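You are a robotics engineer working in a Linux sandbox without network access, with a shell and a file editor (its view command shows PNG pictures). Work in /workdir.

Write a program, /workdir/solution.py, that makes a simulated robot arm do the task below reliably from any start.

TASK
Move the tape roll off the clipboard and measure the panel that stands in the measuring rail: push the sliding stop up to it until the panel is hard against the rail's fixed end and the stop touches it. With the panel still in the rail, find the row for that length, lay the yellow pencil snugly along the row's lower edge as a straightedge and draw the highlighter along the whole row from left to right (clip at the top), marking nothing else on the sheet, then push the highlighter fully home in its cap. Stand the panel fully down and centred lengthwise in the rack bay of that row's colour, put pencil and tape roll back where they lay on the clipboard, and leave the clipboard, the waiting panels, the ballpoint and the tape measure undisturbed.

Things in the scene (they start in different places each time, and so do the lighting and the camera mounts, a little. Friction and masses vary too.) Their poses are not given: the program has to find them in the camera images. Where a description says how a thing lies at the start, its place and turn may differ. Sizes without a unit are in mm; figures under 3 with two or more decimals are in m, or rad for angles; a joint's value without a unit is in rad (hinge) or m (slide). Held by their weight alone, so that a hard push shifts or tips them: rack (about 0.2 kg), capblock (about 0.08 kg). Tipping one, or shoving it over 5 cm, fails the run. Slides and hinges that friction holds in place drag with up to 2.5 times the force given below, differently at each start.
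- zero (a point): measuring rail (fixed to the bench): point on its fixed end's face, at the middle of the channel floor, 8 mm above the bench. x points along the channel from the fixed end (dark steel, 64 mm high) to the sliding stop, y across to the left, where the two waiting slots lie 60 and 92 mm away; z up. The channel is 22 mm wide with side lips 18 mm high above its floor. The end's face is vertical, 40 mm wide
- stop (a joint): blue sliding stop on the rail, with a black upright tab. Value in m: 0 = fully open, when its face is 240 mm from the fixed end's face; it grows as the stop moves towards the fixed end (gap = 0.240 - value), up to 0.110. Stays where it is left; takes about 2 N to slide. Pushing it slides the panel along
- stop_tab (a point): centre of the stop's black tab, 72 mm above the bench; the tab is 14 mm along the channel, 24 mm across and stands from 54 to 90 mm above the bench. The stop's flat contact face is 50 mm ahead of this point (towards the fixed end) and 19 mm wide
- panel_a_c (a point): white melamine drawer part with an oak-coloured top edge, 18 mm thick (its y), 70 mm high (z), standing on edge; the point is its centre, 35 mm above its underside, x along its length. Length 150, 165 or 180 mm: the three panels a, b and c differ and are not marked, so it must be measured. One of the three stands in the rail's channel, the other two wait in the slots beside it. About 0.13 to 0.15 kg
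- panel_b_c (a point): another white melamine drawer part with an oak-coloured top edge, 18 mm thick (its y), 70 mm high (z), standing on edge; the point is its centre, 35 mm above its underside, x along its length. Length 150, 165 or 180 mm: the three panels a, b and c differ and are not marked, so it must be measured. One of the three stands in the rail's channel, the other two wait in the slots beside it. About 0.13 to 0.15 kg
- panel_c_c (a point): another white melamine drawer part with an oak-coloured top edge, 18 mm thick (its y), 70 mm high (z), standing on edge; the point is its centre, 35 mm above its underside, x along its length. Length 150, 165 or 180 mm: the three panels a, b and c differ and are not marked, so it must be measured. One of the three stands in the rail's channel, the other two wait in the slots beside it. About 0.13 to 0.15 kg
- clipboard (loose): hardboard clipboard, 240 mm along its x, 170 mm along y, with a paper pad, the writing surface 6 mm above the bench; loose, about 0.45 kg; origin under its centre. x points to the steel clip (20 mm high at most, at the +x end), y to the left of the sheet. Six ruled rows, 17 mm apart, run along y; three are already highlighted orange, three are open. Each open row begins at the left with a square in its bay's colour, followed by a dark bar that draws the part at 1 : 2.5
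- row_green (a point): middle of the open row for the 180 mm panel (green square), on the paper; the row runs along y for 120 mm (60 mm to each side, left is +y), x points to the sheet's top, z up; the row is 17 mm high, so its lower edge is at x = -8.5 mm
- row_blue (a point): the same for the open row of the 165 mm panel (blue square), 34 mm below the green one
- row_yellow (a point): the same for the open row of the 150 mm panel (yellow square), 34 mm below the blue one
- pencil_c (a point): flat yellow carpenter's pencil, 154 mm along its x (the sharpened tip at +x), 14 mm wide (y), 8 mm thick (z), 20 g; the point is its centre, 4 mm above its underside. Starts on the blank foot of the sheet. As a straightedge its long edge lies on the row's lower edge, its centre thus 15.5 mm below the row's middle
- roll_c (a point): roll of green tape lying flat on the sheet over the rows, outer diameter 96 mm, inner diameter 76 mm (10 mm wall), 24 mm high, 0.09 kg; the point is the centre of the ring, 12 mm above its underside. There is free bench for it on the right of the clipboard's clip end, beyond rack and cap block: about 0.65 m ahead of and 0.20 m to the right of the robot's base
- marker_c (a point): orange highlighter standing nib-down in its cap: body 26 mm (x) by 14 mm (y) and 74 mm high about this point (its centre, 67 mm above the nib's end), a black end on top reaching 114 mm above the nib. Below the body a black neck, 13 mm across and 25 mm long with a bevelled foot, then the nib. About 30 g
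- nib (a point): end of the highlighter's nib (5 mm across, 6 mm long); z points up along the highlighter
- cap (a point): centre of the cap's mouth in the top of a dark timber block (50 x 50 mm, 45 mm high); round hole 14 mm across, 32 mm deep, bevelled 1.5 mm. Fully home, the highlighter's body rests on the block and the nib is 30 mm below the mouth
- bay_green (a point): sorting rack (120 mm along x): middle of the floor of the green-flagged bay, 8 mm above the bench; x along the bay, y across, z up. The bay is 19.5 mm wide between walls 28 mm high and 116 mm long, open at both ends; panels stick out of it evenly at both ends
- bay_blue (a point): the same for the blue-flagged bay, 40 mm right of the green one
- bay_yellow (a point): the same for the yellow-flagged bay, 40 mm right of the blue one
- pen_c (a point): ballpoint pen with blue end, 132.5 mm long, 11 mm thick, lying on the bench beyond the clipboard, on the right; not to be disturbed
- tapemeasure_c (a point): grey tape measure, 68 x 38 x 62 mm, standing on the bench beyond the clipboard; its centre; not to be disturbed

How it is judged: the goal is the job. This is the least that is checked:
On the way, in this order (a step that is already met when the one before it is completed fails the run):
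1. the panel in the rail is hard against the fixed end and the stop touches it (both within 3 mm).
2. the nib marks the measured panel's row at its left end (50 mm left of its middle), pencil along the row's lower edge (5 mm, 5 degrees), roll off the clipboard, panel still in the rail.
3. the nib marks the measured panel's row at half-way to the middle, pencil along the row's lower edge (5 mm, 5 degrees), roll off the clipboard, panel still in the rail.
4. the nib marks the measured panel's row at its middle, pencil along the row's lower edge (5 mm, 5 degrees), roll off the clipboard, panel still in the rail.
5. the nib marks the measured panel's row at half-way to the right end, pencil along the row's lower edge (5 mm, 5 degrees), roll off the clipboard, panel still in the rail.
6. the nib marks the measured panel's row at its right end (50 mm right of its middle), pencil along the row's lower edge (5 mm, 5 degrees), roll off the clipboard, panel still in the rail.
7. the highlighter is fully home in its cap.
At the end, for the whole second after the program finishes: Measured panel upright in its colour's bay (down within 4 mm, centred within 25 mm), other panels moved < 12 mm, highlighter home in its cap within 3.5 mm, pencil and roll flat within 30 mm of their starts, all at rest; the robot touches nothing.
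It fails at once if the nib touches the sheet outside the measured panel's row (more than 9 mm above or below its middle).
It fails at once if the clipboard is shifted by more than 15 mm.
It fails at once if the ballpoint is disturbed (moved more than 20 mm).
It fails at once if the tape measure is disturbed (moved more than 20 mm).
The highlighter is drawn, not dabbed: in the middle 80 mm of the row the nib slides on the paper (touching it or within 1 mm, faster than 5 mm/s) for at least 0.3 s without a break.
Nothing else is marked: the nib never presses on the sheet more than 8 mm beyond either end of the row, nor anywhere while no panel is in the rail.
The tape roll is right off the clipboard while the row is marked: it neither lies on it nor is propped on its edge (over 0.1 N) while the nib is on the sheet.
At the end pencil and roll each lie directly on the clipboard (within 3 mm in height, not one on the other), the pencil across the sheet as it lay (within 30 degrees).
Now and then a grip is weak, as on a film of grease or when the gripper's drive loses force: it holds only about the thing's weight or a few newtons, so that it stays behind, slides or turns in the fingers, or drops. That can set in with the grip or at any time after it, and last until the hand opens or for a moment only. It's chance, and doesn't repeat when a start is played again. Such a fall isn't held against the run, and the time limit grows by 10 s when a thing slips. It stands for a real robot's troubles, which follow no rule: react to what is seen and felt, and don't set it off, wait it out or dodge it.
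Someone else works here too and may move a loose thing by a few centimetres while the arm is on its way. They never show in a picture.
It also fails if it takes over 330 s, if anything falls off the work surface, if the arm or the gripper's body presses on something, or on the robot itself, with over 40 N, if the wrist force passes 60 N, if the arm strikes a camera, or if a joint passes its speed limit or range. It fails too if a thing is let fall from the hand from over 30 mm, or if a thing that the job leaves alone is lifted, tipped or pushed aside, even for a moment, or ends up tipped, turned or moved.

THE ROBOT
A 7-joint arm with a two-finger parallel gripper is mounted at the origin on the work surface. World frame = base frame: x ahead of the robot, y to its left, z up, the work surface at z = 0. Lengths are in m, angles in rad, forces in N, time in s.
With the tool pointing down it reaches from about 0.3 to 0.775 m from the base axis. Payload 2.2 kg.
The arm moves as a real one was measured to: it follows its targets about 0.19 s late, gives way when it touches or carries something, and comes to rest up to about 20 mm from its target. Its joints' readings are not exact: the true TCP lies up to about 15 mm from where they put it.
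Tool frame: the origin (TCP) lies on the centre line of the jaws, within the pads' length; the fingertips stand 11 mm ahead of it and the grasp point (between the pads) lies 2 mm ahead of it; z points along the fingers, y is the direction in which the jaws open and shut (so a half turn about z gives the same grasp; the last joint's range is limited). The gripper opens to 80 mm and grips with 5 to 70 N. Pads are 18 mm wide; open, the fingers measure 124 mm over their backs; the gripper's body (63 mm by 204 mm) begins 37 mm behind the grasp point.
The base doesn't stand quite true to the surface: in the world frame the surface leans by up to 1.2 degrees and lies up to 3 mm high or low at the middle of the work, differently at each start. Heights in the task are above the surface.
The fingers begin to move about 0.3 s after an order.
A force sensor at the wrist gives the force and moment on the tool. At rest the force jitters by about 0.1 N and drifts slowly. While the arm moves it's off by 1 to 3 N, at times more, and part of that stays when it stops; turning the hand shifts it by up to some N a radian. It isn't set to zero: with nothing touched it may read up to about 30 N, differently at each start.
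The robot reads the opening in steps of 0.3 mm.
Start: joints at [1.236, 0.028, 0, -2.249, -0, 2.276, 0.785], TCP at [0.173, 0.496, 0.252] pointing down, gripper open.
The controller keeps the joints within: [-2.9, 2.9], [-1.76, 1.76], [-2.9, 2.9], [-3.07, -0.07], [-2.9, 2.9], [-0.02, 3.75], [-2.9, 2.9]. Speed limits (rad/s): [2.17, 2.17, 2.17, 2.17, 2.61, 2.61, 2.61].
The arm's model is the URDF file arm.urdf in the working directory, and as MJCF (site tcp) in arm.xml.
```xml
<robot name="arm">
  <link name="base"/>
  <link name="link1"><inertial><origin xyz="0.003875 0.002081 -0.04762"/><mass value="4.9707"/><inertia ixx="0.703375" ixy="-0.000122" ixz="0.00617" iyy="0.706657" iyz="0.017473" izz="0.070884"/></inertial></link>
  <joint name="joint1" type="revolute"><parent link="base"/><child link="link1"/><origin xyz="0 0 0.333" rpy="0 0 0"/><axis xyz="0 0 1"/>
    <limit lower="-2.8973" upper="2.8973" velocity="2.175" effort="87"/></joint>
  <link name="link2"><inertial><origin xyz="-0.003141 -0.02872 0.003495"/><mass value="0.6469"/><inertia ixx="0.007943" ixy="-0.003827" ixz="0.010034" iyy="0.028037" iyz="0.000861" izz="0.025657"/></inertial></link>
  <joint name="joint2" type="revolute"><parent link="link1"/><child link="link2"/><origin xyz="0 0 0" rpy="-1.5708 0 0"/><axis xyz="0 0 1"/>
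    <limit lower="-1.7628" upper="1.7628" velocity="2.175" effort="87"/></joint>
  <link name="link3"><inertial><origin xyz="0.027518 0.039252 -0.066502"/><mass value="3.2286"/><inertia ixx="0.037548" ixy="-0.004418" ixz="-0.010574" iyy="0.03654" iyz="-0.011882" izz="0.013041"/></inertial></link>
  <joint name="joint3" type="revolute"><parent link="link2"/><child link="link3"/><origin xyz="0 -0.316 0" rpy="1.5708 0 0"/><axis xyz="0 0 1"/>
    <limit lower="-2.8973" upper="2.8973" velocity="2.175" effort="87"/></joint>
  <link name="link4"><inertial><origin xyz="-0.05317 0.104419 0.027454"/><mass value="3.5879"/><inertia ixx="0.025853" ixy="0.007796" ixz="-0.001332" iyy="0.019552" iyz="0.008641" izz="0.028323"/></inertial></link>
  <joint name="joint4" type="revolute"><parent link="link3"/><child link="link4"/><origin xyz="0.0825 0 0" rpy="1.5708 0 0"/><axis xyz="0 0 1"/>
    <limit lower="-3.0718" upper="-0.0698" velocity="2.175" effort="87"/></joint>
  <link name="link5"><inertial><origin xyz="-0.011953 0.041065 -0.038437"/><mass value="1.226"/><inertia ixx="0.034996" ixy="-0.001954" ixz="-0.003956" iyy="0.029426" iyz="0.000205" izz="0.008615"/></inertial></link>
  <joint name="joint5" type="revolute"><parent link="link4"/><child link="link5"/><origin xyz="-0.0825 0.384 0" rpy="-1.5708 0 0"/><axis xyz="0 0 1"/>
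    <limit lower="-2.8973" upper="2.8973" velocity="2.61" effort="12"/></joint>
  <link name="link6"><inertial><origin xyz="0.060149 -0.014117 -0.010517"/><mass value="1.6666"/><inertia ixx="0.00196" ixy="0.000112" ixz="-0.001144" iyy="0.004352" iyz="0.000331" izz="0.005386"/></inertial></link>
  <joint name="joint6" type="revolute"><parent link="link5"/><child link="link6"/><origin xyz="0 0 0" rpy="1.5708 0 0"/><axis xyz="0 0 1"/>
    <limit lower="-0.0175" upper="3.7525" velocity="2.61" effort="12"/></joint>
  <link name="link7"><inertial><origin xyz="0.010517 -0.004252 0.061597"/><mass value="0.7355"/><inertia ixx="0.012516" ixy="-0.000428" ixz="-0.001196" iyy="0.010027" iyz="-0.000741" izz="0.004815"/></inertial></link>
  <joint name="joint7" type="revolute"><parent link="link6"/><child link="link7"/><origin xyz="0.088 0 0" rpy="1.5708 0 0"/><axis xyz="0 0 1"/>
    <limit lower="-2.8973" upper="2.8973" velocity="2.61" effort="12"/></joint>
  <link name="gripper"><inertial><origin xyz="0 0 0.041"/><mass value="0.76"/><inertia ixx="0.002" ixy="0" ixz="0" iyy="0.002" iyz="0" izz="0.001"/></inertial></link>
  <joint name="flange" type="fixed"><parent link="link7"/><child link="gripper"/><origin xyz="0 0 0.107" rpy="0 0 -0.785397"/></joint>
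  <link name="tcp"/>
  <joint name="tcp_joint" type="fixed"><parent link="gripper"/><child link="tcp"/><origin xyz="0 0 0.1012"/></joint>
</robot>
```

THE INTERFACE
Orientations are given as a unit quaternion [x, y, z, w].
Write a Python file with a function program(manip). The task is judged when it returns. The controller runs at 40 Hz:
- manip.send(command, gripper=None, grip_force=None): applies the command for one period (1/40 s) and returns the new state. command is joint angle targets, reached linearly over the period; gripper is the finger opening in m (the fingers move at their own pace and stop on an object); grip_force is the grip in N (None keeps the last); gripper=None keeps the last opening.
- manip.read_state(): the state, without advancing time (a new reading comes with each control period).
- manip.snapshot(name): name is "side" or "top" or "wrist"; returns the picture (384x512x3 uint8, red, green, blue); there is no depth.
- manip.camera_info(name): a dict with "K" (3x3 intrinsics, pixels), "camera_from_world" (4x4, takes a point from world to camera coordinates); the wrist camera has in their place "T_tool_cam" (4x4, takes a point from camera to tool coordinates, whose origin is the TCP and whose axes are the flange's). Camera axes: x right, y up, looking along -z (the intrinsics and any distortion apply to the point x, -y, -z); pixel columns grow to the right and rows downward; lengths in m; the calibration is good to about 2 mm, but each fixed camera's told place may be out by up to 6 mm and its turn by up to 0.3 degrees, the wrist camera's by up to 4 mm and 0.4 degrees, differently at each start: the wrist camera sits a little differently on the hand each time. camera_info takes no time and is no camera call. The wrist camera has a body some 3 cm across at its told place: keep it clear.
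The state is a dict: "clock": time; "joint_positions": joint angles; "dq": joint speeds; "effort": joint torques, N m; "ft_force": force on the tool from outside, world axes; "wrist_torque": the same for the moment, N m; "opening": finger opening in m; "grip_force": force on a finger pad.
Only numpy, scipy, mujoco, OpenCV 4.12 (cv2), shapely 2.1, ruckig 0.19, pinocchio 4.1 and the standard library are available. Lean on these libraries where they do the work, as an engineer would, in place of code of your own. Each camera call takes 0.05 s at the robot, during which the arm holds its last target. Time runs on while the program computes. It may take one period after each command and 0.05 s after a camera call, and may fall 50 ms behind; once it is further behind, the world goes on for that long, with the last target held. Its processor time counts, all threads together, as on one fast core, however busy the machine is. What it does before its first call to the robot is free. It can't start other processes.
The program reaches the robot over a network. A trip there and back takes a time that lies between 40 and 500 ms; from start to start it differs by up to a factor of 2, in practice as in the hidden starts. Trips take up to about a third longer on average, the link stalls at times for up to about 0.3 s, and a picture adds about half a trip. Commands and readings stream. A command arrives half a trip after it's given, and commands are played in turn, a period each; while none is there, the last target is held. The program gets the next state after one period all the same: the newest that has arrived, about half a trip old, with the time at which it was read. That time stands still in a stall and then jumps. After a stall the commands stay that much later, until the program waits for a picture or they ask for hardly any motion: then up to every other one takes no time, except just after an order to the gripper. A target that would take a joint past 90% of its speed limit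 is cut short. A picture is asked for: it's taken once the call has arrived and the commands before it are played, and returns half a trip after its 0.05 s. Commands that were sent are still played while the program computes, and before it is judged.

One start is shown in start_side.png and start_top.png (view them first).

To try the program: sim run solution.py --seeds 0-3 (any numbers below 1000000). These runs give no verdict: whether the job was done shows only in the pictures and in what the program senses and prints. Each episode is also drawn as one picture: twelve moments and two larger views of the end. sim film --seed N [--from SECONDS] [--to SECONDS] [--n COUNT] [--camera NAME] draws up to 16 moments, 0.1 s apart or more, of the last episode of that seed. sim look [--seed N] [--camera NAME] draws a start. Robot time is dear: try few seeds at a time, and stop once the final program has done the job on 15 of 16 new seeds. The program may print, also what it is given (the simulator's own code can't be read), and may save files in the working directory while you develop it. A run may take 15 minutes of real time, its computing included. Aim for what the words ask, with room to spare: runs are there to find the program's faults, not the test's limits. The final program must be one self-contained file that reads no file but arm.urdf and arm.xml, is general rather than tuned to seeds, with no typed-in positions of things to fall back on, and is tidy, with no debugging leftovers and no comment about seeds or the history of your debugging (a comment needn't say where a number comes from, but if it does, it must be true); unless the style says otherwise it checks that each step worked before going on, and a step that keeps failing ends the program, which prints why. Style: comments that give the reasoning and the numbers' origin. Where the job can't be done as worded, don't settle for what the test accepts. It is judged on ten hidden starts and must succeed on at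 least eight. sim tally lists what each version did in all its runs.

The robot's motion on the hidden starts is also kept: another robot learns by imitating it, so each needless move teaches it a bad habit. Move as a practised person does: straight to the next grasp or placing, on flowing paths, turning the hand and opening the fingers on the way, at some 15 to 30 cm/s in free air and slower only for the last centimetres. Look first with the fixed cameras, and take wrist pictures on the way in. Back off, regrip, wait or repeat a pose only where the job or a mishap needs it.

View /workdir/start_side.png

View /workdir/start_top.png

```bash
cd /workdir; ls -la; cat arm.xml; sim --help; nproc; python3 -V; python3 -c "import matplotlib"
```

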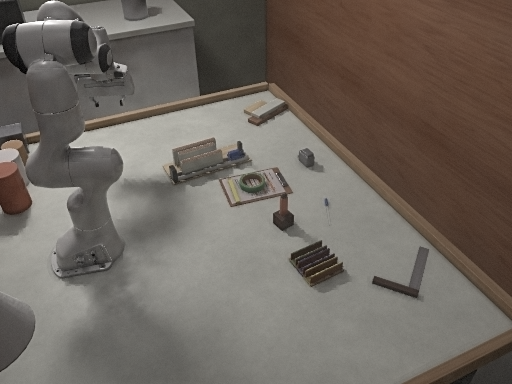

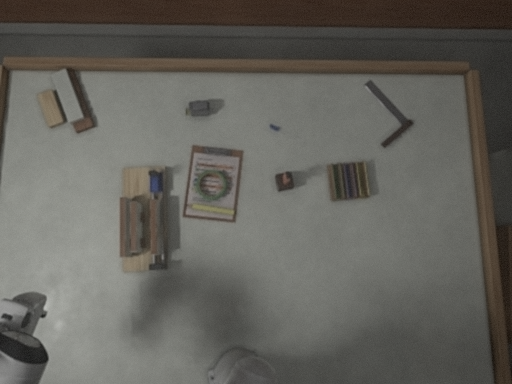

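```text
total 504
drwxr-xr-x  3 agent agent   4096 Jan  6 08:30 .
drwxr-xr-x 23 root  root    4096 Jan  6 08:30 ..
-rw-r--r--  1 agent agent   3571 Jan  1  1970 arm.urdf
-rw-r--r--  1 agent agent   2543 Jan  1  1970 arm.xml
drwxr-xr-x  2 agent agent   4096 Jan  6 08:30 pics
-rw-r--r--  1 agent agent 251891 Jan  1  1970 start_side.png
-rw-r--r--  1 agent agent 240140 Jan  1  1970 start_top.png
<mujoco model="arm">
  <compiler angle="radian" eulerseq="XYZ"/>
  <worldbody>
    <body name="link1" pos="0 0 0.333" euler="0 0 0">
      <joint name="joint1" axis="0 0 1" range="-2.8973 2.8973" armature="0.0796"/>
      <inertial pos="0.003875 0.002081 -0.04762" mass="4.9707" fullinertia="0.703375 0.706657 0.070884 -0.000122 0.00617 0.017473"/>
      <body name="link2" pos="0 0 0" euler="-1.5708 0 0">
        <joint name="joint2" axis="0 0 1" range="-1.7628 1.7628" armature="0.0638"/>
        <inertial pos="-0.003141 -0.02872 0.003495" mass="0.6469" fullinertia="0.007943 0.028037 0.025657 -0.003827 0.010034 0.000861"/>
        <body name="link3" pos="0 -0.316 0" euler="1.5708 0 0">
          <joint name="joint3" axis="0 0 1" range="-2.8973 2.8973" armature="0.0486"/>
          <inertial pos="0.027518 0.039252 -0.066502" mass="3.2286" fullinertia="0.037548 0.03654 0.013041 -0.004418 -0.010574 -0.011882"/>
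          <body name="link4" pos="0.0825 0 0" euler="1.5708 0 0">
            <joint name="joint4" axis="0 0 1" range="-3.0718 -0.0698" armature="0.003"/>
            <inertial pos="-0.05317 0.104419 0.027454" mass="3.5879" fullinertia="0.025853 0.019552 0.028323 0.007796 -0.001332 0.008641"/>
            <body name="link5" pos="-0.0825 0.384 0" euler="-1.5708 0 0">
              <joint name="joint5" axis="0 0 1" range="-2.8973 2.8973" armature="0.0366"/>
              <inertial pos="-0.011953 0.041065 -0.038437" mass="1.226" fullinertia="0.034996 0.029426 0.008615 -0.001954 -0.003956 0.000205"/>
              <body name="link6" pos="0 0 0" euler="1.5708 0 0">
                <joint name="joint6" axis="0 0 1" range="-0.0175 3.7525" armature="0.018"/>
                <inertial pos="0.060149 -0.014117 -0.010517" mass="1.6666" fullinertia="0.00196 0.004352 0.005386 0.000112 -0.001144 0.000331"/>
                <body name="link7" pos="0.088 0 0" euler="1.5708 0 0">
                  <joint name="joint7" axis="0 0 1" range="-2.8973 2.8973" armature="0.0182"/>
                  <inertial pos="0.010517 -0.004252 0.061597" mass="0.7355" fullinertia="0.012516 0.010027 0.004815 -0.000428 -0.001196 -0.000741"/>
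                  <body name="gripper" pos="0 0 0.107" euler="0 0 -0.785397">
                    <inertial pos="0 0 0.041" mass="0.76" diaginertia="0.002 0.002 0.001"/>
                    <site name="tcp" pos="0 0 0.1012"/>
                  </body>
                </body>
              </body>
            </body>
          </body>
        </body>
      </body>
    </body>
  </worldbody>
</mujoco>usage: sim [-h] {run,look,film,tally} ...

positional arguments:
  {run,look,film,tally}

options:
  -h, --help            show this help message and exit
4
Python 3.13.15
Traceback (most recent call last):
  File "<string>", line 1, in <module>
    import matplotlib
ModuleNotFoundError: No module named 'matplotlib'
```

```bash
cd /workdir; for c in run look film tally; do sim $c --help; done; ls pics; cat > probe.py <<'E'
import numpy as np, cv2, pickle
def program(manip):
    np.set_printoptions(precision=4,suppress=True,linewidth=150)
    d={}
    for n in ['side','top','wrist']:
        d[n+'_i']=manip.camera_info(n); print(n,d[n+'_i'])
        d[n]=manip.snapshot(n); print(manip.read_state()['clock'])
    print(manip.read_state())
    import os,time
    pickle.dump(d,open('probe_%d.pkl'%time.time_ns(),'wb'))
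    print(os.getcwd(), os.environ, dir(manip))
E
sed -i 's/print(os.getcwd(), os.environ, dir(manip))/print(os.getcwd())/' probe.py
time sim run probe.py --seeds 0; ls . pics
```

```text
usage: sim run [-h] [--seeds SEEDS] [--film] program

positional arguments:
  program

options:
  -h, --help     show this help message and exit
  --seeds SEEDS
  --film
usage: sim look [-h] [--seed SEED] [--camera CAMERA]

options:
  -h, --help       show this help message and exit
  --seed SEED
  --camera CAMERA
usage: sim film [-h] [--seed SEED] [--from START] [--to STOP] [--n N]
                [--camera CAMERA]

options:
  -h, --help       show this help message and exit
  --seed SEED
  --from START
  --to STOP
  --n N
  --camera CAMERA
usage: sim tally [-h] [program]

positional arguments:
  program

options:
  -h, --help  show this help message and exit
seed 0: ran (2.21 s)
  peaks (forces smoothed over 0.04 s; joint_speed as a share of its limit): {'wrist_N': 0.04, 'joint_speed': 0.0}
  printed:
    side {'K': array([[460.4398,   0.    , 256.4357],
           [  0.    , 460.4398, 184.6093],
           [  0.    ,   0.    ,   1.    ]]), 'camera_from_world': array([[ 0.9049, -0.4257,  0.0011, -0.5248],
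           [ 0.2614,  0.5576,  0.7879, -0.1847],
           [-0.336 , -0.7127,  0.6158, -1.4541],
           [ 0.    ,  0.    ,  0.    ,  1.    ]])}
    0.2
    top {'K': array([[379.235 ,   0.    , 255.3451],
           [  0.    , 379.235 , 193.8191],
           [  0.    ,   0.    ,   1.    ]]), 'camera_from_world': array([[-0.0073, -0.9999, -0.0094, -0.0385],
           [ 0.9828, -0.0089,  0.1844, -0.5654],
           [-0.1844, -0.0078,  0.9828, -1.117 ],
           [ 0.    ,  0.    ,  0.    ,  1.    ]])}
    0.525
    wrist {'K': array([[429.4679,   0.    , 251.8958],
           [  0.    , 429.4679, 187.4268],
           [  0.    ,   0.    ,   1.    ]]), 'T_tool_cam': array([[-0.0001,  0.9407,  0.3391,  0.0735],
           [ 1.    ,  0.0002, -0.0004,  0.005 ],
           [-0.0004,  0.3391, -0.9407, -0.081 ],
           [ 0.    ,  0.    ,  0.    ,  1.    ]])}
    0.8333
    {'clock': 0.8333, 'joint_positions': array([ 1.2359,  0.0346,  0.0001, -2.2484, -0.    ,  2.2763,  0.7854]), 'dq': array([ 0.0001,  0.0001, -0.0002,  0.0002,  0.0009,  0.0005, -0.0006]), 'effort': array([ -0.1051, -30.5529,  -0.0588,  21.3498,   0.4678,   2.4184,   0.0318]), 'ft_force': array([ 2.4225,  4.4716, -7.4764]), 'wrist_torque': array([ 0.1175, -0.1561, -0.0496]), 'grip_force': 0.0, 'opening': 0.08059999999999999}
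    /workdir
1 run
.:
arm.urdf
arm.xml
pics
probe.py
probe_1799224433951079824.pkl
start_side.png
start_top.png

pics:

real	0m3.392s
user	0m0.028s
sys	0m0.000s
```

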